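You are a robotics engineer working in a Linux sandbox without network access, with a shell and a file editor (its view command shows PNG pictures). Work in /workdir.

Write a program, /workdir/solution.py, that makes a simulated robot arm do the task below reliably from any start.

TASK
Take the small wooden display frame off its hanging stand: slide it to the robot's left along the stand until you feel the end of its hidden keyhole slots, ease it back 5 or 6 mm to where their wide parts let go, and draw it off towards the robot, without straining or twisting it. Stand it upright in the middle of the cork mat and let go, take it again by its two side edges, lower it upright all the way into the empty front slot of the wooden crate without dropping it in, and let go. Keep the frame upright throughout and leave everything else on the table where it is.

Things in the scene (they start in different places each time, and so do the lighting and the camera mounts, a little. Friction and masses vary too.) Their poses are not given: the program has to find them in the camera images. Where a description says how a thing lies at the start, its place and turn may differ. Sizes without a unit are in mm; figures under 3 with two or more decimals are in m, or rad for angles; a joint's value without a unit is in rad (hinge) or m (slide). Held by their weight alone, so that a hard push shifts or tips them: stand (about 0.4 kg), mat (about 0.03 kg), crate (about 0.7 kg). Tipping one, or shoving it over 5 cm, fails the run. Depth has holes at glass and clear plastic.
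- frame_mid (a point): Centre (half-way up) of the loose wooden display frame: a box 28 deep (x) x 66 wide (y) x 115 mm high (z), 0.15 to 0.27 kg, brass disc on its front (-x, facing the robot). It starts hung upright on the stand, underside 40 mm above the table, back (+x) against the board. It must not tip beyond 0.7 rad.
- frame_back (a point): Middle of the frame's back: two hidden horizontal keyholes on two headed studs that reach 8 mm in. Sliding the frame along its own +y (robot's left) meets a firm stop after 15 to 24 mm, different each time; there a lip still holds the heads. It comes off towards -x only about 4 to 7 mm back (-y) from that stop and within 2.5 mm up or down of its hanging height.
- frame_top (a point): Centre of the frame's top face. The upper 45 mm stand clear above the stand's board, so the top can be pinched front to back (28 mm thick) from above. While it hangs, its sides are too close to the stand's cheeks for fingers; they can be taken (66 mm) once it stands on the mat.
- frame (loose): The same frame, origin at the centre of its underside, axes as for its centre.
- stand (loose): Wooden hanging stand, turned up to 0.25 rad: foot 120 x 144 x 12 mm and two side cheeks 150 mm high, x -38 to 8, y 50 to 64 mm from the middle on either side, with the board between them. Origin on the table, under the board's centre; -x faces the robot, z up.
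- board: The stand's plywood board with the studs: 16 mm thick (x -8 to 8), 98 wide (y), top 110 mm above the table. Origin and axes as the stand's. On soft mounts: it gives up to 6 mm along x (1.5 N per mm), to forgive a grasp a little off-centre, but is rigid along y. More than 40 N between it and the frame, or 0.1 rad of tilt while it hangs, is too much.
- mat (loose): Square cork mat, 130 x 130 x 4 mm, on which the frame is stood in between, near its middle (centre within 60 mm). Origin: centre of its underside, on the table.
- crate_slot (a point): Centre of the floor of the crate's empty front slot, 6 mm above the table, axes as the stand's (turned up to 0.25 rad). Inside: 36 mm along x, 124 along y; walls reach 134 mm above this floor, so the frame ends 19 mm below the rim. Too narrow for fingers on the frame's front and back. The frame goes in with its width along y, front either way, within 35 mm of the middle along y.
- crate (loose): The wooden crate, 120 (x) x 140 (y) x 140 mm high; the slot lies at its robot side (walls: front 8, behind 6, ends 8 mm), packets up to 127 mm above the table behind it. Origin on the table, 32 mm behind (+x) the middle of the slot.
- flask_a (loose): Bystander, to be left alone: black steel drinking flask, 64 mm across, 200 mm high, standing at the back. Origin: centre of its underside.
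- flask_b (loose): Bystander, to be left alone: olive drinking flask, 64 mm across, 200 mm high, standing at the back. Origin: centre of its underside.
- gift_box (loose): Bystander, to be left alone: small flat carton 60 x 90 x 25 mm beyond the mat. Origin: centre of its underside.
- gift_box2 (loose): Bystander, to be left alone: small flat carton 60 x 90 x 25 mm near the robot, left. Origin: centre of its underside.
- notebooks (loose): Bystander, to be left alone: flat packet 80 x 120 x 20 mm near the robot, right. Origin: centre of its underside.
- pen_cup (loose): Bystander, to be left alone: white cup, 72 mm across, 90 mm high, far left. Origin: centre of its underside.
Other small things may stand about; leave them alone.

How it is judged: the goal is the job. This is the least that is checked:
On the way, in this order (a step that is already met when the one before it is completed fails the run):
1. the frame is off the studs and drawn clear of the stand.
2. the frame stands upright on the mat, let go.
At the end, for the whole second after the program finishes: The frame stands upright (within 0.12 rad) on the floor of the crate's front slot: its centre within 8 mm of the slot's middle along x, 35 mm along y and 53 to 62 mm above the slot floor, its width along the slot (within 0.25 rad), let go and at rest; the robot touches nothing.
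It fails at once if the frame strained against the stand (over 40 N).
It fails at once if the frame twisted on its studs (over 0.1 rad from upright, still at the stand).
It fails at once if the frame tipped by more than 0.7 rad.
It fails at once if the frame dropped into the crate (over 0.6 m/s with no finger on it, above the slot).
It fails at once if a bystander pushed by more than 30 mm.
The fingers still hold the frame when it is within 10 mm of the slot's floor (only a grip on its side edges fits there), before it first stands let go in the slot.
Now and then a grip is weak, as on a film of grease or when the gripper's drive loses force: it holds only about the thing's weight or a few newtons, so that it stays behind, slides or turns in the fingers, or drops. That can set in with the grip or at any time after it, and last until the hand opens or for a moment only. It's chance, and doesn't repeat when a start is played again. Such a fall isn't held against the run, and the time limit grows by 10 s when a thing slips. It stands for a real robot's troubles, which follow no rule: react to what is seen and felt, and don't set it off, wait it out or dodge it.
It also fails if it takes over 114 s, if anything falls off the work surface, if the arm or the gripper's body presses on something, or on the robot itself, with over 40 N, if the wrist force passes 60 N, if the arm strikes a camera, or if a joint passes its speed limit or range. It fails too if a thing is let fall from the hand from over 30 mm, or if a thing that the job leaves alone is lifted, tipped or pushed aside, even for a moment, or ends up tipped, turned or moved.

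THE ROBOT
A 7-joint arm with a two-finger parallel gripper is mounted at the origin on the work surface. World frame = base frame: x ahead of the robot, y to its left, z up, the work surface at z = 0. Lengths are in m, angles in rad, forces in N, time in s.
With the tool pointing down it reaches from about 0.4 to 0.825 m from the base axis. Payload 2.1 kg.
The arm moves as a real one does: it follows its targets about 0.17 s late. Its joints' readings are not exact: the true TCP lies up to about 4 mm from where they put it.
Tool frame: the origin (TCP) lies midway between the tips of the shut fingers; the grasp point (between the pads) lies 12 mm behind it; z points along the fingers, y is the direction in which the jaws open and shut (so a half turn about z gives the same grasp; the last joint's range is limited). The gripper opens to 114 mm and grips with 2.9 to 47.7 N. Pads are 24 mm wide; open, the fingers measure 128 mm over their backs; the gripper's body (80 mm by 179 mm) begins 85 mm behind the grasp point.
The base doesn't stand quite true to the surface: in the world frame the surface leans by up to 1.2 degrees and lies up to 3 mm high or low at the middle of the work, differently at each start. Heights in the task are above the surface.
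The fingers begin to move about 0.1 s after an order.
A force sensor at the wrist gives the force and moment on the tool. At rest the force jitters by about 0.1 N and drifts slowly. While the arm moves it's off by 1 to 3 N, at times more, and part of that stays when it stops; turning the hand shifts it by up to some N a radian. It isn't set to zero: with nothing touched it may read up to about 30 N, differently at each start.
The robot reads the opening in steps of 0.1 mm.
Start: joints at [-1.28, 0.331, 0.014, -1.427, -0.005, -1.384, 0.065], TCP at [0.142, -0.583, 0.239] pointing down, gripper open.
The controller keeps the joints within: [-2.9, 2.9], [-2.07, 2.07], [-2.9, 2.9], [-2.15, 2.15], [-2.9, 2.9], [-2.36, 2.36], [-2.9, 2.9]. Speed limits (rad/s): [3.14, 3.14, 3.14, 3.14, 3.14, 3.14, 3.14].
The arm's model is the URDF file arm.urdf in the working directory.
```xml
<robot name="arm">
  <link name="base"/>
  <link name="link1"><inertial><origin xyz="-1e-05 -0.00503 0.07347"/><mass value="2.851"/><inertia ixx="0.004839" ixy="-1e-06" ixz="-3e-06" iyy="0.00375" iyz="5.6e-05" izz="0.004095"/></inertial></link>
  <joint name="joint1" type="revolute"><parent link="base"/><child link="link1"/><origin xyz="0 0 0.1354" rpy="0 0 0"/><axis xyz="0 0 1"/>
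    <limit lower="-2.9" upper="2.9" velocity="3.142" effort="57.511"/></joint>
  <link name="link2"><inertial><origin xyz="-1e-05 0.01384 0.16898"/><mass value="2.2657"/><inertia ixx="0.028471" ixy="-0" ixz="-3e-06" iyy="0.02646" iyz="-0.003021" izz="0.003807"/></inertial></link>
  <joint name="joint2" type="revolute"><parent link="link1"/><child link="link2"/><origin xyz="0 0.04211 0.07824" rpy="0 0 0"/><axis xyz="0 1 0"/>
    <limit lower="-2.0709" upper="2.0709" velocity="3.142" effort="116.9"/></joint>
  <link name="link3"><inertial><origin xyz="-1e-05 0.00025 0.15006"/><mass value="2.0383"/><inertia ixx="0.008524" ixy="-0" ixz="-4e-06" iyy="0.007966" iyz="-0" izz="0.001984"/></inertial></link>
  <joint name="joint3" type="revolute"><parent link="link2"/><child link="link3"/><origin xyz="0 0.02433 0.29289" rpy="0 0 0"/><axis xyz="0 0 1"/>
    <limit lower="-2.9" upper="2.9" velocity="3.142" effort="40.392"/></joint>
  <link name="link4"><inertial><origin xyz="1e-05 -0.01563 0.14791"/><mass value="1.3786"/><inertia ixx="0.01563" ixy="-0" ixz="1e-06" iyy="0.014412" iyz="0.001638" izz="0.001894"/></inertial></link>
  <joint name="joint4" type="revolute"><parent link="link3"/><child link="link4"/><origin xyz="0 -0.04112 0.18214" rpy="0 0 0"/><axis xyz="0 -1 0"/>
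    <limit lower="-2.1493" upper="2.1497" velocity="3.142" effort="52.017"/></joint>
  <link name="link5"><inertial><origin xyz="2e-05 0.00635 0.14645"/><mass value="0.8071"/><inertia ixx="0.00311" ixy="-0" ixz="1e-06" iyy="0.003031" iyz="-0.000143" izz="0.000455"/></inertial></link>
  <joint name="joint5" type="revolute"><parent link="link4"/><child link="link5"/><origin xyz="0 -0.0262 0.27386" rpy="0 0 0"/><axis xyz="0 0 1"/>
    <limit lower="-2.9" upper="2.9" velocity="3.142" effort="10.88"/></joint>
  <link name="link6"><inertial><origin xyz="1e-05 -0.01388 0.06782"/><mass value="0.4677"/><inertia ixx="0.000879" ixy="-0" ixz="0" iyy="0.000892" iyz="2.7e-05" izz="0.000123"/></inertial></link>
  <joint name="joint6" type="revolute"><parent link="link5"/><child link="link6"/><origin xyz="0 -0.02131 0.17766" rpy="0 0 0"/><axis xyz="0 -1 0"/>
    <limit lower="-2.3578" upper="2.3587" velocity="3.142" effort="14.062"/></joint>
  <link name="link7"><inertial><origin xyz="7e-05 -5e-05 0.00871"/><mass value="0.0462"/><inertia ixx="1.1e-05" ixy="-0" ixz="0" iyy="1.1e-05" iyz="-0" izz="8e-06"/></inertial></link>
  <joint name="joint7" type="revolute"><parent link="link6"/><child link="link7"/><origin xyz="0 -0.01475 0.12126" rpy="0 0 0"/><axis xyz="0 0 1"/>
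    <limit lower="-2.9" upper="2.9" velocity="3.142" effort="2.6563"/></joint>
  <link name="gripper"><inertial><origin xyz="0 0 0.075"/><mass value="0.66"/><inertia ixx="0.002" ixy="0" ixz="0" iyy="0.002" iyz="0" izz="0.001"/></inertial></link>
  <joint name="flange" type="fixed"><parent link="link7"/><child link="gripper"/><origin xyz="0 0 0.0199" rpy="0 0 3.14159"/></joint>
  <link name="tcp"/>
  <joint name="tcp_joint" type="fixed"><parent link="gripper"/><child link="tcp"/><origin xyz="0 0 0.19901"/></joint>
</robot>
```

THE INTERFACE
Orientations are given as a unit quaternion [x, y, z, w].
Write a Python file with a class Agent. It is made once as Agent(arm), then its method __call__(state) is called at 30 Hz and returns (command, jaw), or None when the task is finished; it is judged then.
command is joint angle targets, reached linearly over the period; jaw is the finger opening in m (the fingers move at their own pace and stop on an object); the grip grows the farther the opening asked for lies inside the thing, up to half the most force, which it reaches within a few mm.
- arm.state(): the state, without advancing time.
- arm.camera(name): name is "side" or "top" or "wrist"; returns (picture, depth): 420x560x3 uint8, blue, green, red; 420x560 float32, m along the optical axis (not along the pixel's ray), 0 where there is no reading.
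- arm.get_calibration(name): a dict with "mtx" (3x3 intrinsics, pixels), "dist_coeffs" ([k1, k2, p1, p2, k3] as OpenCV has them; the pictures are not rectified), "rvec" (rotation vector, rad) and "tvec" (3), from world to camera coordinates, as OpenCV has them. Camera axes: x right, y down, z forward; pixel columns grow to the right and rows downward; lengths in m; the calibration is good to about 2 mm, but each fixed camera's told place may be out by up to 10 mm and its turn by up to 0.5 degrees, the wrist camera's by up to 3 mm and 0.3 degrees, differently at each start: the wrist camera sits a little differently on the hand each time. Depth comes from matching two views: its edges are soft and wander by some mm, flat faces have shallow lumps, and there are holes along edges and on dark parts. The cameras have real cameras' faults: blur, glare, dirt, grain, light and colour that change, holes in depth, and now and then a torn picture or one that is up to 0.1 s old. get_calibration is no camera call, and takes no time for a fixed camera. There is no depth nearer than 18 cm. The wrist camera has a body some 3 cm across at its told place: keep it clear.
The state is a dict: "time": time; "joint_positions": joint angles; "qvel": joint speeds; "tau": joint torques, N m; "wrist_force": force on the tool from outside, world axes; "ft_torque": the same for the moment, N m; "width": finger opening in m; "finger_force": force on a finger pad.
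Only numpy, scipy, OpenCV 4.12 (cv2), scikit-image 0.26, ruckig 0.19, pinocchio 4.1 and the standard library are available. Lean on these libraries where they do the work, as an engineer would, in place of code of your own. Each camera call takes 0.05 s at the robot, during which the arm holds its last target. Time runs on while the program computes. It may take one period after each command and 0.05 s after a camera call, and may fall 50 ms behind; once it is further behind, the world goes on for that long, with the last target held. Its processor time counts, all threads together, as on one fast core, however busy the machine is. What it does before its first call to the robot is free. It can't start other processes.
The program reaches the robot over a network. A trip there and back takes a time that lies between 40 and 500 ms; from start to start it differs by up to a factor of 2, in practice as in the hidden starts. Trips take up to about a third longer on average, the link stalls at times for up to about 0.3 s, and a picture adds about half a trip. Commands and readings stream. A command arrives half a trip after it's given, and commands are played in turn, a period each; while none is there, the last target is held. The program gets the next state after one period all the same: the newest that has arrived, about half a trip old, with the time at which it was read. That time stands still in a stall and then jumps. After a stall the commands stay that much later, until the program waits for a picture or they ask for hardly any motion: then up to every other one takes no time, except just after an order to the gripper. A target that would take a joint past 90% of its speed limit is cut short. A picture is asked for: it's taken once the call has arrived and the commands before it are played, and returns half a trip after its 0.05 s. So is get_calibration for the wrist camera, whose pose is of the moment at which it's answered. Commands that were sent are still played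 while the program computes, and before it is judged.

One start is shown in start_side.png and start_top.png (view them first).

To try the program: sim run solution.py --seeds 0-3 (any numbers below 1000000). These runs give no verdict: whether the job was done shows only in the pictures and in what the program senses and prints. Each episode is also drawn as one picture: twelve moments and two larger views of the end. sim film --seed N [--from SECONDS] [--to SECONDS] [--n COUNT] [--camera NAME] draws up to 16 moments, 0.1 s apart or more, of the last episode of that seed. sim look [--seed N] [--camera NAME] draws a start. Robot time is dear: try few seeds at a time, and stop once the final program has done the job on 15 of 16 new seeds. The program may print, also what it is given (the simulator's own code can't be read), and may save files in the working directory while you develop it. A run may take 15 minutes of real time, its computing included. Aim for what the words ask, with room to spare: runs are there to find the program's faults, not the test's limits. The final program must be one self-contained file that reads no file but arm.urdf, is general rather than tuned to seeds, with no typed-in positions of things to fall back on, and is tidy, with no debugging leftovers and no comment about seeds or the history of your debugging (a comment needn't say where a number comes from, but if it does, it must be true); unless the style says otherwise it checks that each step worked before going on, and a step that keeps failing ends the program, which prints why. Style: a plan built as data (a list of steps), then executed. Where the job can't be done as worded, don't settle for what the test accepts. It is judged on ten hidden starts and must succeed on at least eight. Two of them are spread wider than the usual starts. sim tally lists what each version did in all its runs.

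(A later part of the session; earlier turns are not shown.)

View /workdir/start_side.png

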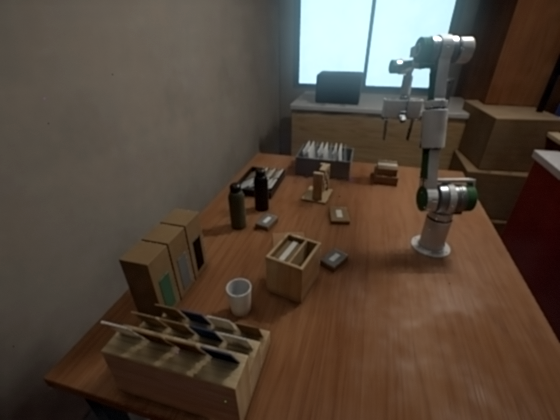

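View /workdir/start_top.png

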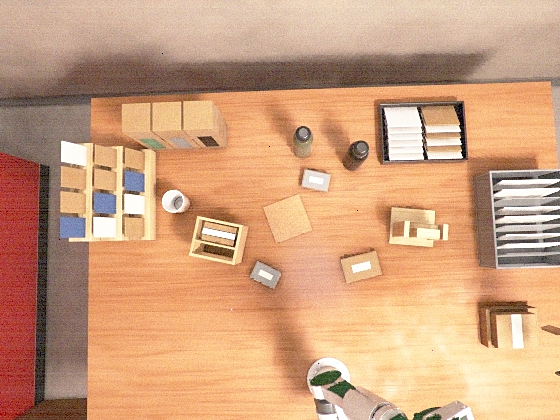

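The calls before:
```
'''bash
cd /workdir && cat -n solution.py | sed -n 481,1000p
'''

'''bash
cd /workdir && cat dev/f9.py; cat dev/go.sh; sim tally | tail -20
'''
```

```text
   481	        self.free_force = self.free_moment = None  # the wrist's readings just before the grip
   482	        self.stood_on_mat = False
   483	
   484	    # -------- finding things
   485	
   486	    def find_stand_and_crate(self):
   487	        yield from self.robot.tick()
   488	        points = self.robot.top_points()
   489	        heights = HeightMap(points, WORK_CENTRE, WORK_RADIUS)
   490	        level, crowded = (heights.top > 0.115) & (heights.top < 0.17), -2.0 * (heights.top > 0.06)
   491	        yaws = np.linspace(-0.45, 0.45, 13)
   492	        stand_score, stand = heights.match(level, crowded, 20 * MM, CHEEK_OUTSIDE, yaws)
   493	        crate_score, crate = heights.match(level, crowded, 60 * MM, 70 * MM, yaws)
   494	        if min(stand_score, crate_score) < 0.25:
   495	            raise StepFailed("the top camera does not show both")
   496	        self.stand, self.crate, self.maps = stand @ pose(18 * MM), crate @ pose(-34 * MM), []
   497	        self.overview = points, np.mean([self.stand[:2, 3], self.crate[:2, 3]], axis=0)
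   498	
   499	    def measure_crate(self):
   500	        robot = self.robot
   501	        yield from robot.rise(TRAVEL_Z + 0.02)
   502	        yield from robot.swing(self.crate @ hand(0, 0, TRAVEL_Z))
   503	        yield from robot.line(self.crate @ hand(0, 0, VIEW_Z))
   504	        self.crate, _, points = yield from robot.sight(self.crate, lambda: CRATE)
   505	        self.crate_view = robot.tcp()
   506	        self.map_close_view(points, self.crate)
   507	
   508	    def mat_from(self, view):
   509	        """The best match for the mat, which shows in depth as a low step, with the hand above `view`."""
   510	        yield from self.robot.swing(hand(*view, TRAVEL_Z + 0.05))
   511	        points = yield from self.robot.look()
   512	        heights = HeightMap(points, view + [0.1, 0], 0.3)
   513	        self.maps.append(heights)
   514	        cork, bare = abs(heights.mean - MAT_TOP) < 2.2 * MM, heights.mean < MAT_TOP - 2.2 * MM
   515	        other = np.isfinite(heights.mean) & ~cork
   516	        score, mat = heights.match(1.0 * cork - other, 1.0 * bare - cork, MAT_HALF, MAT_HALF,
   517	                                   np.linspace(0, QUARTER, 12, endpoint=False))
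   518	        return score, laid_on_table(points, pose(*mat[:2, 3])) if score > 0.8 else None
   519	
   520	    def find_mat(self):
   521	        yield from self.robot.rise(TRAVEL_Z)
   522	        ends = np.array([self.stand[:2, 3], self.crate[:2, 3]])
   523	        between = np.array([max(ends[:, 0].min() - 0.05, NEAREST_REACH), ends[:, 1].mean()])
   524	        for offset in ([0, 0], [0.14, 0], [0, 0.15], [0, -0.15]):
   525	            score, self.mat = yield from self.mat_from(between + offset)
   526	            if 0.8 < score < 1.5:  # partly hidden: look again from right above it
   527	                score, self.mat = yield from self.mat_from(self.mat[:2, 3] - [0.06, 0])
   528	            if score > 1.1:
   529	                return
   530	        raise StepFailed("no mat in sight")
   531	
   532	    def measure_stand(self):
   533	        """Three views with the hand turned, which also tell where the camera truly sits on the hand."""
   534	        robot, sightings, places = self.robot, [], [0.0]
   535	        yield from robot.swing(self.stand @ hand(HANG_X, 0, TRAVEL_Z, QUARTER))
   536	        for yaw in (QUARTER, 0.0, -QUARTER):
   537	            yield from robot.swing(self.stand @ hand(HANG_X, 0, VIEW_Z, yaw))
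   538	            self.stand, (y,), points = yield from robot.sight(self.stand, loaded_stand, places[-1:])
   539	            self.map_close_view(points, self.stand)
   540	            sightings.append((robot.tcp(), self.stand))
   541	            places.append(y)
   542	        correction = mount_correction(sightings)
   543	        robot.mount = correction @ robot.mount
   544	        self.crate = self.crate_view @ correction @ inv(self.crate_view) @ self.crate
   545	        self.stand = mean_pose([H @ correction @ inv(H) @ T for H, T in sightings], [1, 2, 1])
   546	        self.at_start = np.median(places[1:])
   547	        self.frame = self.stand @ pose(HANG_X, self.at_start, HANG_Z)
   548	        top_points, rough = self.overview
   549	        error = np.mean([self.stand[:2, 3], self.crate[:2, 3]], axis=0) - rough
   550	        self.maps.append(HeightMap(top_points + [*error, 0], WORK_CENTRE, WORK_RADIUS))
   551	
   552	    def measure_frame(self):
   553	        robot, poses = self.robot, []
   554	        yield from robot.rise(VIEW_Z)
   555	        robot.jaw = OPEN
   556	        yield from robot.swing(pose(*self.frame[:2, 3], VIEW_Z, yaw_of(self.frame)) @ hand(10 * MM))
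   557	        for _ in range(2):
   558	            T, (z,), _ = yield from robot.sight(self.frame, standing_frame, [self.footing])
   559	            poses.append(T @ pose(z=z))
   560	        self.frame = mean_pose(poses)
   561	
   562	    def map_close_view(self, points, thing):
   563	        """Add a view to the maps, without the fingertips and the thin trails of points behind edges."""
   564	        below_fingers = points[:, 2] < self.robot.tcp()[2, 3] - 20 * MM
   565	        self.maps.append(HeightMap(points[below_fingers], thing[:2, 3], 0.25, least=8))
   566	
   567	    def obstacles(self, height):
   568	        return remove_small_objects(np.any([heights.above(height) for heights in self.maps], axis=0),
   569	                                    max_size=6, connectivity=2)
   570	
   571	    # -------- holding the frame
   572	
   573	    def take(self, yaw, size, height=GRIP_Z):
   574	        """Come down over the standing or hanging frame and grip it."""
   575	        robot = self.robot
   576	        yield from robot.set_jaw(size + 24 * MM)
   577	        yield from robot.line(self.frame @ hand(0, 0, TALL + 12 * MM, yaw))
   578	        yield from robot.wait(1.5, lambda: abs(robot.state["width"] - robot.jaw) < 4 * MM)
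   579	        yield from robot.settle(0.01)
   580	        free = robot.force(5)
   581	        if (yield from robot.line(self.frame @ hand(0, 0, height, yaw), 0.06, lambda: norm(robot.force() - free) > 6)):
   582	            raise StepFailed("the fingers met something on the way down")
   583	        yield from robot.settle()
   584	        yield from robot.wait(0.15)
   585	        self.free_force, self.free_moment = robot.force(6), robot.moment(6)
   586	        self.in_hand = self.as_gripped = inv(robot.target()) @ self.frame
   587	        yield from robot.grip(size)
   588	
   589	    def held_pose(self):
   590	        return self.robot.target() @ self.in_hand
   591	
   592	    def grip_height(self):
   593	        """The height of the fingertips above the frame's underside."""
   594	        return inv(self.in_hand)[2, 3]
   595	
   596	    def update_in_hand(self, points):
   597	        """Update the frame's pose in the hand from the faces that the wrist camera sees; False if it sees none."""
   598	        pinched = self.robot.held < (THICK + WIDE) / 2
   599	        half, across = np.array([WIDE, THICK] if pinched else [THICK, WIDE]) / 2 / MM
   600	        P = within(apply(inv(self.robot.tcp()), points), y=(4 - across, across - 4))
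   601	        face = within(P, x=(half - 15, half + 15), z=(-5, 65))
   602	        if len(face) < 200 or np.ptp(np.percentile(face[:, 2], [5, 95])) < 35 * MM:
   603	            return False
   604	        slope, offset = trimmed_fit(np.c_[face[:, 2], np.ones(len(face))], face[:, 0])
   605	        tilt = np.arctan(slope)
   606	        lean = turned([0, tilt, 0]) @ pose(offset * np.cos(tilt) - half * MM)
   607	        top = within(apply(inv(lean), P), x=(3 - half, half - 8), z=(-30, 15))
   608	        height = TALL + np.median(top[:, 2]) if len(top) > 250 else self.grip_height()
   609	        self.in_hand = lean @ hand(0, 0, height, np.round(yaw_of(self.in_hand) / QUARTER) * QUARTER)
   610	        if self.as_gripped is None:
   611	            self.as_gripped = self.in_hand
   612	        return True
   613	
   614	    def demand_sound_grip(self):
   615	        if self.robot.weak():
   616	            raise StepFailed("the grip went weak")
   617	        if self.as_gripped is not None:
   618	            slip = inv(self.as_gripped) @ self.in_hand
   619	            middle = np.array([0, 0, TALL / 2])
   620	            if norm(slip[:2, 2]) > 0.028 or norm(apply(slip, middle) - middle) > 3.3 * MM:
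   621	                raise StepFailed("the frame has moved in the fingers")
   622	
   623	    def carry(self, frame_pose, speed=0.2, until=lambda: False):
   624	        return (yield from self.robot.line(frame_pose @ inv(self.in_hand), speed, until))
   625	
   626	    def uplift(self, count=3):
   627	        """The upward force on the tool: minus the frame's weight while that hangs in the fingers."""
   628	        return self.robot.force(count)[2] - self.free_force[2]
   629	
   630	    def check_hanging(self, points):
   631	        """Fail if the frame has sunk in the fingers and its weight is no longer felt."""
   632	        before = self.grip_height()
   633	        self.update_in_hand(points)
   634	        if self.grip_height() > before + 8 * MM and self.uplift(6) > -0.7:
   635	            self.robot.held = None
   636	            raise StepFailed("the frame has slid down onto something")
   637	
   638	    def carry_watchfully(self, frame_pose, speed=0.2):
   639	        """Carry the frame, but halt and look at it when the grip weakens."""
   640	        robot = self.robot
   641	        if not robot.weak() and (yield from self.carry(frame_pose, speed, robot.weak)):
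   642	            self.check_hanging((yield from robot.look()))
   643	        yield from self.carry(frame_pose, speed)
   644	
   645	    def lower(self, floor, stages):
   646	        """Lower the frame towards `floor` by (height, speed) stages until it is felt to bear; returns its height."""
   647	        robot = self.robot
   648	        yield from robot.settle(4e-3)
   649	        hanging = self.uplift(6)
   650	
   651	        def bearing(newtons=2.5):
   652	            return self.uplift() - hanging > newtons
   653	
   654	        stages = [stage for stage in stages if stage[0] < (inv(floor) @ self.held_pose())[2, 3]]
   655	        while stages:
   656	            height, speed = stages[0]
   657	            if not (yield from self.carry(floor @ pose(z=height), speed, bearing)):
   658	                stages.pop(0)
   659	            elif not (yield from robot.wait(0.1, lambda: not bearing(1.5))):
   660	                break
   661	        if not (yield from robot.wait(1.0, lambda: bearing(1.2))) and self.uplift(6) < -0.7:
   662	            raise StepFailed("the frame met nothing to stand on")
   663	        touched = (inv(floor) @ robot.tcp() @ self.in_hand)[2, 3]
   664	        yield from self.carry(floor @ pose(z=touched), 0.05)
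   665	        return touched
   666	
   667	    # -------- off the stand
   668	
   669	    def pinch_top(self):
   670	        yield from self.take(-QUARTER, THICK)
   671	
   672	    def side_load(self):
   673	        """The stand's push on the frame along its x and y, from the wrist's moment, which is the finer sense."""
   674	        moment = (self.robot.moment() - self.free_moment) @ self.stand[:3, :3]
   675	        return np.array([-moment[1], moment[0]]) / STUD_LEVER
   676	
   677	    def look_along_stand(self):
   678	        """Check the grip and update the stand's pose; returns the frame's y on it, or None if that is not seen."""
   679	        points = yield from self.robot.look()
   680	        self.update_in_hand(points)
   681	        self.demand_sound_grip()
   682	        P, frame = apply(inv(self.stand), points), inv(self.stand) @ self.robot.tcp() @ self.in_hand
   683	        if abs(frame[1, 2]) > 0.04:
   684	            raise StepFailed("the frame hangs askew")
   685	        y = frame[1, 3] / MM
   686	        side = within(P, (-35, -13), (y - 40, y - 26), (60, 115))[:, 1] + WIDE / 2
   687	        cheek = within(P, (-35, 5), (-76, -44), (20, 100))[:, 1] + CHEEK_OUTSIDE
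   688	        foot = within(P, (-35, 50), (-84, -52), (3, 9))[:, 1] + FOOT_SIDE
   689	        shifts = [np.median(face) for face in (cheek, foot) if len(face) > 25]
   690	        if len(side) < 80 or not shifts:
   691	            return None
   692	        self.stand = self.stand @ pose(y=np.mean(shifts))
   693	        return np.median(side) - np.mean(shifts)
   694	
   695	    def stand_shift(self, before):
   696	        """How far left the stand has gone from an earlier pose."""
   697	        return (inv(before) @ self.stand)[1, 3]
   698	
   699	    def place_on_stand(self):
   700	        """The frame's y on the stand as seen, or else as the hand has it."""
   701	        for _ in range(2):
   702	            place = yield from self.look_along_stand()
   703	            if place is not None:
   704	                return place
   705	        return (inv(self.stand) @ self.robot.tcp() @ self.in_hand)[1, 3]
   706	
   707	    def blocked(self):
   708	        """Whether the slide meets more than rubbing on the board and the studs accounts for."""
   709	        into, along = self.side_load()
   710	        return -along > 0.55 + 0.35 * abs(into) + 0.4 * max(self.uplift() + 1.0, 0.0)
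   711	
   712	    def slide_to_stop(self):
   713	        """Slide with the frame's weight off the studs and its back lightly on the board, so no head can snag.
   714	
   715	        Near the stop it goes in short stages with a look after each, because a slippery grip lets the frame
   716	        twist before the stop is felt.
   717	        """
   718	        robot, axes, start = self.robot, self.stand[:3, :3], self.robot.target()
   719	        _, y, z = (inv(self.stand) @ self.held_pose())[:3, 3]
   720	        clear_way = self.at_start + SLIDE_MIN - 2 * MM - y  # no stop can lie within this
   721	        longest = max(self.at_start + SLIDE_MAX + 6 * MM - y, 12 * MM)
   722	        travel, press, lift = 0.0, 0.5 * MM, HANG_Z + 0.8 * MM - z
   723	
   724	        def felt():
   725	            return (robot.tcp() - start)[:3, 3] @ axes[:, 1] > max(clear_way, 0.7 * MM) and self.blocked()
   726	
   727	        while travel < longest:
   728	            stage_end, stopped = max(travel + 3 * MM, clear_way), False
   729	            while travel < stage_end and not stopped:
   730	                self.demand_sound_grip()
   731	                travel += (7 if travel < clear_way else 4.5) * MM * DT
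   732	                press += 0.8 * MM * DT * np.clip(self.side_load()[0] + 0.3, -0.6, 0.6)
   733	                onset = min(1.0, travel / (1.5 * MM))
   734	                yield from robot.aim(pose(*axes @ [onset * press, travel, onset * lift]) @ start)
   735	                stopped = felt()
   736	            before = self.stand
   737	            yield from self.look_along_stand()
   738	            shoved = travel > clear_way + 2 * MM and self.stand_shift(before) > 1.5 * MM
   739	            if stopped or shoved or (yield from robot.wait(0.1, felt)):
   740	                yield from robot.settle(1.5e-3)
   741	                firm = self.blocked()
   742	                self.at_stop = yield from self.place_on_stand()
   743	                slid = self.at_stop - self.at_start
   744	                if slid > SLIDE_MIN - 1 * MM and (firm or self.stand_shift(before) > 1 * MM):
   745	                    return f"met it after {slid / MM:.1f} mm"
   746	        raise StepFailed("no firm stop was found")
   747	
   748	    def ease_back(self):
   749	        robot, left = self.robot, self.stand[:3, 1]
   750	        remaining = EASE_BACK
   751	        for _ in range(3):
   752	            ahead = (robot.target() - robot.tcp())[:3, 3] @ left
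   753	            yield from robot.nudge(-(remaining + ahead) * left, 0.006)
   754	            yield from robot.settle(6e-4)
   755	            remaining = (yield from self.place_on_stand()) - (self.at_stop - EASE_BACK)
   756	            if abs(remaining) < 0.75 * MM:
   757	                return f"by {(EASE_BACK - remaining) / MM:.1f} mm"
   758	        raise StepFailed("the frame does not follow the fingers back")
   759	
   760	    def draw_off(self):
   761	        robot, back = self.robot, self.stand[:3, 0]
   762	
   763	        def caught():
   764	            return self.side_load()[0] > 0.7
   765	
   766	        self.demand_sound_grip()
   767	        start = self.held_pose()
   768	        for distance, speed in ((5 * MM, 0.004), (15 * MM, 0.009)):
   769	            while (yield from self.carry(pose(*-distance * back) @ start, speed, caught)):
   770	                if not (yield from robot.wait(1.2, lambda: not caught())):
   771	                    raise StepFailed("the studs still hold the frame")
   772	        points = yield from robot.look()
   773	        board = within(apply(inv(self.stand), points), (-40, 20), (-40, 0), BOARD_TOP / MM + np.array([-3, 3]))
   774	        board = board[board[:, 0] > (inv(self.stand) @ self.held_pose())[0, 3] + THICK / 2]
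   775	        if caught() or (len(board) > 100 and np.median(board[:, 0]) < -9 * MM):
   776	            raise StepFailed("the stand came along with the frame")
   777	        self.check_hanging(points)
   778	
   779	    # -------- on the mat
   780	
   781	    def spot_on_mat(self):
   782	        """The pose nearest the mat's middle at which the gripper's body clears tall things in both grips."""
   783	        tall = HeightMap.XY[self.obstacles(TALL_THINGS)]
   784	        tall = tall[norm(tall - self.mat[:2, 3], axis=1) < 0.2]
   785	        usual = (yaw_of(self.stand) + yaw_of(self.crate)) / 2
   786	
   787	        def cost(spot):
   788	            room = min(room_around(tall, spot, half) for half in (BODY_HALF, BODY_HALF[::-1]))
   789	            cramped = max(CLEARANCE - room, 0) + max(NEAREST_REACH + 0.02 - norm(spot[:2, 3]), 0)
   790	            return 10 * cramped + norm(spot[:2, 3] - self.mat[:2, 3]) + 0.005 * abs(yaw_of(spot) - usual)
   791	
   792	        shifts, yaws = np.linspace(-0.03, 0.03, 7), usual + np.linspace(-0.8, 0.8, 9)
   793	        return min((self.mat @ pose(x, y, MAT_TOP, yaw) for x, y, yaw in product(shifts, shifts, yaws)), key=cost)
   794	
   795	    def way_out(self, frame):
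   796	        """The frame's pose in front of the stand: as far out as other things and the arm's reach allow."""
   797	        things = HeightMap.XY[self.obstacles(LOW_THINGS) & ~HeightMap.under(self.stand, STAND, 16 * MM)]
   798	        x = (inv(self.stand) @ frame)[0, 3]
   799	        goals = [pose(*(out * MM - x) * self.stand[:3, 0]) @ frame for out in (-55, -70, -85, -100)]
   800	        best = goals[0]
   801	        for goal in goals[1:]:
   802	            if norm(goal[:2, 3]) < NEAREST_REACH + 0.005 or room_around(things, goal, FRAME[0, 1:4:2]) < CLEARANCE:
   803	                break
   804	            best = goal
   805	        return best
   806	
   807	    def clear_stand(self):
   808	        x, y, z = (inv(self.stand) @ self.held_pose())[:3, 3]
   809	        if abs(y) < FOOT_SIDE and -55 * MM < x < 0:
   810	            if z < 20 * MM:
   811	                yield from self.robot.nudge(10 * MM * self.stand[:3, 2], 0.05)
   812	            yield from self.carry_watchfully(self.way_out(self.held_pose()), 0.1)
   813	
   814	    def carry_to_mat(self):
   815	        """Low and around the things if there is a way, otherwise over them."""
   816	        self.spot = self.spot_on_mat()
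   817	        yield from self.clear_stand()
   818	        start, goal = self.held_pose()[:3, 3], self.spot[:2, 3]
   819	        low = start[2] - self.spot[2, 3] < 2 * HANG_Z
   820	        corners = route(self.obstacles(LOW_THINGS), start[:2], goal) if low else None
   821	        height = HANG_Z - MAT_TOP if corners else VIEW_Z
   822	        if start[2] < self.spot[2, 3] + height - 0.02:
   823	            yield from self.robot.nudge([0, 0, self.spot[2, 3] + height - start[2]])
   824	        for xy in corners or [goal]:
   825	            x, y, _ = apply(inv(self.spot), np.r_[xy, self.spot[2, 3]])
   826	            yield from self.carry_watchfully(self.spot @ pose(x, y, height))
   827	        self.check_hanging((yield from self.robot.look()))
   828	
   829	    def set_down(self, spot):
   830	        """Stand the frame on a spot below it and let go."""
   831	        above = min((inv(spot) @ self.held_pose())[2, 3], 35 * MM)
   832	        yield from self.carry(spot @ pose(z=above))
   833	        touched = yield from self.lower(spot, TOUCH_DOWN)
   834	        if touched > 36 * MM:
   835	            raise StepFailed("the frame stands on something")
   836	        self.frame = spot
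   837	        yield from self.robot.release(self.robot.held + 24 * MM)
   838	
   839	    def stand_on_mat(self):
   840	        yield from self.set_down(self.spot)
   841	        self.footing = MAT_TOP
   842	
   843	    def check_on_mat(self):
   844	        yield from self.measure_frame()
   845	        if self.off_middle() > MAT_MIDDLE:
   846	            raise StepFailed("the frame is not near the mat's middle")
   847	        self.stood_on_mat = True
   848	        return f"{self.off_middle() / MM:.0f} mm from the middle"
   849	
   850	    def off_middle(self):
   851	        return norm(self.frame[:2, 3] - self.mat[:2, 3])
   852	
   853	    def grip_sides(self):
   854	        yield from self.take(0.0, WIDE)
   855	
   856	    # -------- into the crate
   857	
   858	    def lift(self):
   859	        """Lift the frame a little and see that the grip holds before it is taken higher."""
   860	        robot = self.robot
   861	        yield from self.carry(self.frame @ pose(z=15 * MM), 0.05, robot.weak)
   862	        self.update_in_hand((yield from robot.look()))
   863	        self.demand_sound_grip()
   864	        if self.uplift(6) > -0.7:
   865	            raise StepFailed("the frame's weight is not felt")
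   866	
   867	    def carry_to_crate(self):
   868	        robot = self.robot
   869	        height = VIEW_Z if self.flask_on_way() else RIM + 35 * MM
   870	        if (yield from self.carry(self.frame @ pose(z=height), 0.25, robot.weak)):
   871	            raise StepFailed("the grip went weak")
   872	        self.slot = self.spot_in_slot()
   873	        yield from self.carry(self.slot @ pose(z=height - SLOT_FLOOR), 0.25)
   874	        self.update_in_hand((yield from robot.look()))
   875	        if abs(self.in_hand[0, 2]) > 0.12 or self.grip_height() > TALL - 12 * MM:
   876	            raise StepFailed("the frame sits too badly in the fingers")
   877	
   878	    def flask_on_way(self):
   879	        room = distance_transform_edt(~self.obstacles(TALL_THINGS)) * HeightMap.CELL
   880	        return room[tuple(HeightMap.cells(np.linspace(self.frame[:2, 3], self.crate[:2, 3], 100)).T)].min() < 0.07
   881	
   882	    def spot_in_slot(self):
   883	        """The slot's middle, or a little along it if the gripper's body needs the room."""
   884	        tall = HeightMap.XY[self.obstacles(TALL_THINGS)]
   885	        spots = [self.crate @ pose(0, y * MM, SLOT_FLOOR) for y in (0, 5, -5, 10, -10)]
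   886	        return max(spots, key=lambda spot: min(room_around(tall, spot, BODY_HALF), CLEARANCE))
   887	
   888	    def lower_into_slot(self):
   889	        depth = RIM - SLOT_FLOOR
   890	        yield from self.carry(self.slot @ pose(z=depth + 25 * MM), 0.1)
   891	        touched = yield from self.lower(self.slot, [(depth - 10 * MM, 0.03), (30 * MM, 0.07), *TOUCH_DOWN])
   892	        if touched > 30 * MM:
   893	            raise StepFailed(f"the frame is stuck {touched / MM:.0f} mm above the slot's floor")
   894	        return f"felt the floor {touched / MM:+.1f} mm from where expected"
   895	
   896	    def seen_in_slot(self, points):
   897	        """The frame's pose if its top shows at the height that it has standing in the slot, or None."""
   898	        level = (SLOT_FLOOR + TALL) / MM
   899	        top = within(apply(inv(self.crate), points), (-13, 13), (-57, 57), (level - 3.5, level + 3.5))
   900	        if len(top) < 200:
   901	            return None
   902	        return self.crate @ pose(*np.percentile(top[:, :2], [3, 97], axis=0).mean(0), SLOT_FLOOR)
   903	
   904	    def let_go(self):
   905	        robot = self.robot
   906	        yield from robot.release(WIDE + 14 * MM)
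   907	        yield from robot.nudge((VIEW_Z - robot.target()[2, 3]) * self.crate[:3, 2], 0.15)
   908	        for _ in range(3):
   909	            seen = self.seen_in_slot((yield from robot.look()))
   910	            if seen is not None:
   911	                x, y, _ = (inv(self.crate) @ seen)[:3, 3] / MM
   912	                return f"it stands at x {x:+.1f}, y {y:+.1f} mm from the slot's middle"
   913	        raise StepFailed("the frame is not seen standing in the slot")
   914	
   915	    # -------- ways back
   916	
   917	    def start_over(self):
   918	        """Draw the empty hand aside and find everything anew."""
   919	        robot = self.robot
   920	        yield from robot.release(min(max(robot.jaw, robot.state["width"] + 16 * MM), OPEN))
   921	        yield from robot.rise(TRAVEL_Z + 0.02)
   922	        robot.jaw = OPEN
   923	        yield from robot.swing(robot.home)
   924	        return Job.find_stand_and_crate
   925	
   926	    def repinch(self):
   927	        """Grip afresh if the fingers are on the frame, otherwise start over."""
   928	        if self.robot.held is None:
   929	            return (yield from self.start_over())
   930	        return (yield from self.regrip_on_stand())
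   931	
   932	    def regrip_on_stand(self):
   933	        """Put the frame back against the board and grip it afresh.
   934	
   935	        The fingers open only a little, since a frame let go at the wide part of its keyholes falls off.
   936	        """
   937	        robot = self.robot
   938	        if robot.held is None:
   939	            return (yield from self.search())
   940	        gap = HANG_X + 0.5 * MM - (inv(self.stand) @ self.held_pose())[0, 3]
   941	        if gap > 0:
   942	            yield from robot.nudge(gap * self.stand[:3, 0], 0.005, lambda: self.side_load()[0] < -0.6)
   943	            yield from robot.settle(2e-3)
   944	        yield from robot.release(THICK + 7 * MM)
   945	        yield from robot.wait(0.2)
   946	        self.as_gripped = None
   947	        yield from robot.grip(THICK)
   948	        _, y, z = (inv(self.stand) @ robot.tcp() @ self.in_hand)[:3, 3]
   949	        sag = 0.7 * MM if y - self.at_start > 7 * MM else 0.0  # it rests lower where the slots may be wide
   950	        self.in_hand = self.in_hand @ pose(z=HANG_Z - sag - z)
   951	        if self.update_in_hand((yield from robot.look())):
   952	            yield from self.straighten()
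   953	        return Job.slide_to_stop
   954	
   955	    def straighten(self):
   956	        """Turn the frame upright about its middle, and ease off any hard press on the board."""
   957	        middle = pose(z=TALL / 2)
   958	        now = inv(self.stand) @ self.held_pose() @ middle
   959	        relief = max(-self.side_load()[0] - 0.4, 0.0) / BOARD_STIFFNESS
   960	        if abs(now[1, 2]) > 0.015 or relief > 0.3 * MM:
   961	            yield from self.carry(self.stand @ pose(*now[:3, 3] - [relief, 1 * MM, -1 * MM]) @ inv(middle), 0.008)
   962	            yield from self.robot.settle(2e-3)
   963	
   964	    def put_back(self):
   965	        """Stand the frame where it was taken, or on the mat, for a fresh grip; look for it if it is lost."""
   966	        if self.robot.held is None:
   967	            return (yield from self.search())
   968	        here = self.held_pose()
   969	        if self.stood_on_mat and norm(here[:2, 3] - self.frame[:2, 3]) < 0.02:
   970	            yield from self.set_down(self.frame)
   971	            return (yield from self.retake())
   972	        if norm(here[:2, 3] - self.crate[:2, 3]) < 0.05:
   973	            yield from self.carry(self.crate @ pose(z=RIM + 35 * MM), 0.1)
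   974	        return Job.carry_to_mat
   975	
   976	    def retake(self):
   977	        """Measure the standing frame, and choose how the plan goes on with it."""
   978	        yield from self.measure_frame()
   979	        if self.stood_on_mat or self.off_middle() < MAT_MIDDLE / 2:
   980	            self.stood_on_mat = True
   981	            return Job.grip_sides
   982	        on_foot = norm(self.frame[:2, 3] - self.stand[:2, 3]) < 60 * MM
   983	        yaw = -QUARTER if yaw_of(self.frame) > -0.4 else QUARTER
   984	        yield from self.take(yaw, THICK, TALL - 14 * MM if on_foot else GRIP_Z)
   985	        return Job.carry_to_mat
   986	
   987	    def reseat(self):
   988	        """Take the frame that slipped into the slot and lower it to the floor in hand."""
   989	        yield from self.take(0.0, WIDE)
   990	        yield from self.carry(self.frame @ pose(z=14 * MM), 0.05)
   991	        yield from self.lower(self.frame, TOUCH_DOWN)
   992	        return Job.let_go
   993	
   994	    def search(self):
   995	        """Look for the frame, standing, about the place where the hand last had it."""
   996	        robot = self.robot
   997	        near = robot.tcp()[:2, 3]
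   998	        yield from robot.release(min(robot.state["width"] + 16 * MM, OPEN))
   999	        yield from robot.rise(VIEW_Z)
  1000	        robot.jaw = OPEN
```

```text
import sys;sys.path.insert(0,'dev')
from f5 import *
import solution
class R:  # replays logged pictures through the real perception steps
    def __init__(s,d):
        s.sh=list(d['shots']); s.d=d; s.mount=s.sh[1][5]; s.st=s.sh[0][4]
    def top_points(s): return apply(camera_pose(s.d['cal']),depth_points(s.sh.pop(0)[3],rt))
    def look(s):
        x=s.sh.pop(0); s.st=x[4]; return apply(s.tcp()@s.mount,depth_points(x[3],rw)); yield
    def tcp(s): return K.forward(s.st['joint_positions'])
    sight=Robot.sight
    def __getattr__(s,n): return lambda *a,**k: iter(())
ims=[]
for f in sorted(sum([glob.glob(g) for g in sys.argv[1:]],[])):
    d=pickle.load(open(f,'rb'))
    if len(d['shots'])<7 or d['shots'][1][1]!='measure the crate': continue
    J=Job(R(d))
    try:
        for a in (J.find_stand_and_crate,J.measure_crate,J.find_mat,J.measure_stand): list(a())
    except StepFailed as e: print(f,'FAIL',e); continue
    T=J.way_out(J.stand@pose(-.038,.0065,.04)); spot=J.spot_on_mat(); B=J.obstacles(LOW_THINGS); c=route(B,T[:2,3],spot[:2,3])
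    print(f,'out %.0f'%((inv(J.stand)@T)[0,3]*1e3),'corners',c and len(c),'spot',(spot-J.mat)[:2,3]*1e3,'slot',(inv(J.crate)@J.spot_in_slot())[1,3].round(3))
    im=np.zeros(B.shape+(3,),'u1'); im[B]=(160,160,160); im[J.obstacles(TALL_THINGS)]=(0,0,255); im=cv2.resize(im,None,fx=2,fy=2,interpolation=0)
    px=lambda p:tuple(int(v) for v in ((p-HeightMap.CORNER)/.0025)[::-1])
    pts=[T[:2,3]]+(c or [])
    for a,b in zip(pts,pts[1:]): cv2.line(im,px(a),px(b),(0,255,0))
    for p in pts+[spot[:2,3]]: cv2.circle(im,px(p),14,(0,255,255))
    ims.append(cv2.putText(im[::-1,::-1][40:280,60:540].copy(),f[-9:-4],(3,230),0,.5,(255,255,0)))
while len(ims)%4: ims.append(ims[0]*0)
cv2.imwrite('pics/a.png',np.vstack([np.hstack(ims[i:i+4]) for i in range(0,min(len(ims),28),4)]))
#!/bin/bash
cd /workdir; cat solution.py dev/logwrap.py $2 > dev/try.py; sim run dev/try.py --seeds $1 | grep -v "drawn, picture"
versions 1-8: 32 runs
version 9, dev/try.py: 1 runs, on seeds 19; peak wrist force 11 N, highest fall 63 mm, largest shift of a thing to be left alone 0 mm
version 10, dev/try.py: 1 runs, on seeds 20; peak wrist force 5 N, highest fall 1 mm, largest shift of a thing to be left alone 0 mm
version 11, dev/try.py: 1 runs, on seeds 18; peak wrist force 5 N, highest fall 18 mm, largest shift of a thing to be left alone 0 mm
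version 12, dev/try.py: 1 runs, on seeds 20; peak wrist force 5 N, highest fall 0 mm, largest shift of a thing to be left alone 0 mm
version 13, dev/try.py: 1 runs, on seeds 21; peak wrist force 9 N, highest fall 15 mm, largest shift of a thing to be left alone 0 mm
version 14, dev/try.py: 1 runs, on seeds 20; peak wrist force 9 N, highest fall 120 mm, largest shift of a thing to be left alone 0 mm
version 15, dev/try.py: 12 runs, on seeds 22-33; peak wrist force 15 N, highest fall 0 mm, largest shift of a thing to be left alone 0 mm
version 16, dev/try.py: 1 runs, on seeds 34; peak wrist force 11 N, highest fall 8 mm, largest shift of a thing to be left alone 0 mm
version 17, dev/try.py: 6 runs, on seeds 35-40; peak wrist force 13 N, highest fall 0 mm, largest shift of a thing to be left alone 0 mm
version 18, dev/try.py: 1 runs, on seeds 41; peak wrist force 6 N, highest fall 18 mm, largest shift of a thing to be left alone 0 mm
version 19, dev/try.py: 1 runs, on seeds 42; peak wrist force 10 N, highest fall 110 mm, largest shift of a thing to be left alone 0 mm
version 20, solution.py: 16 runs, on seeds 100-115; peak wrist force 14 N, highest fall 0 mm, largest shift of a thing to be left alone 4 mm
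The program as it stands hasn't run.
```

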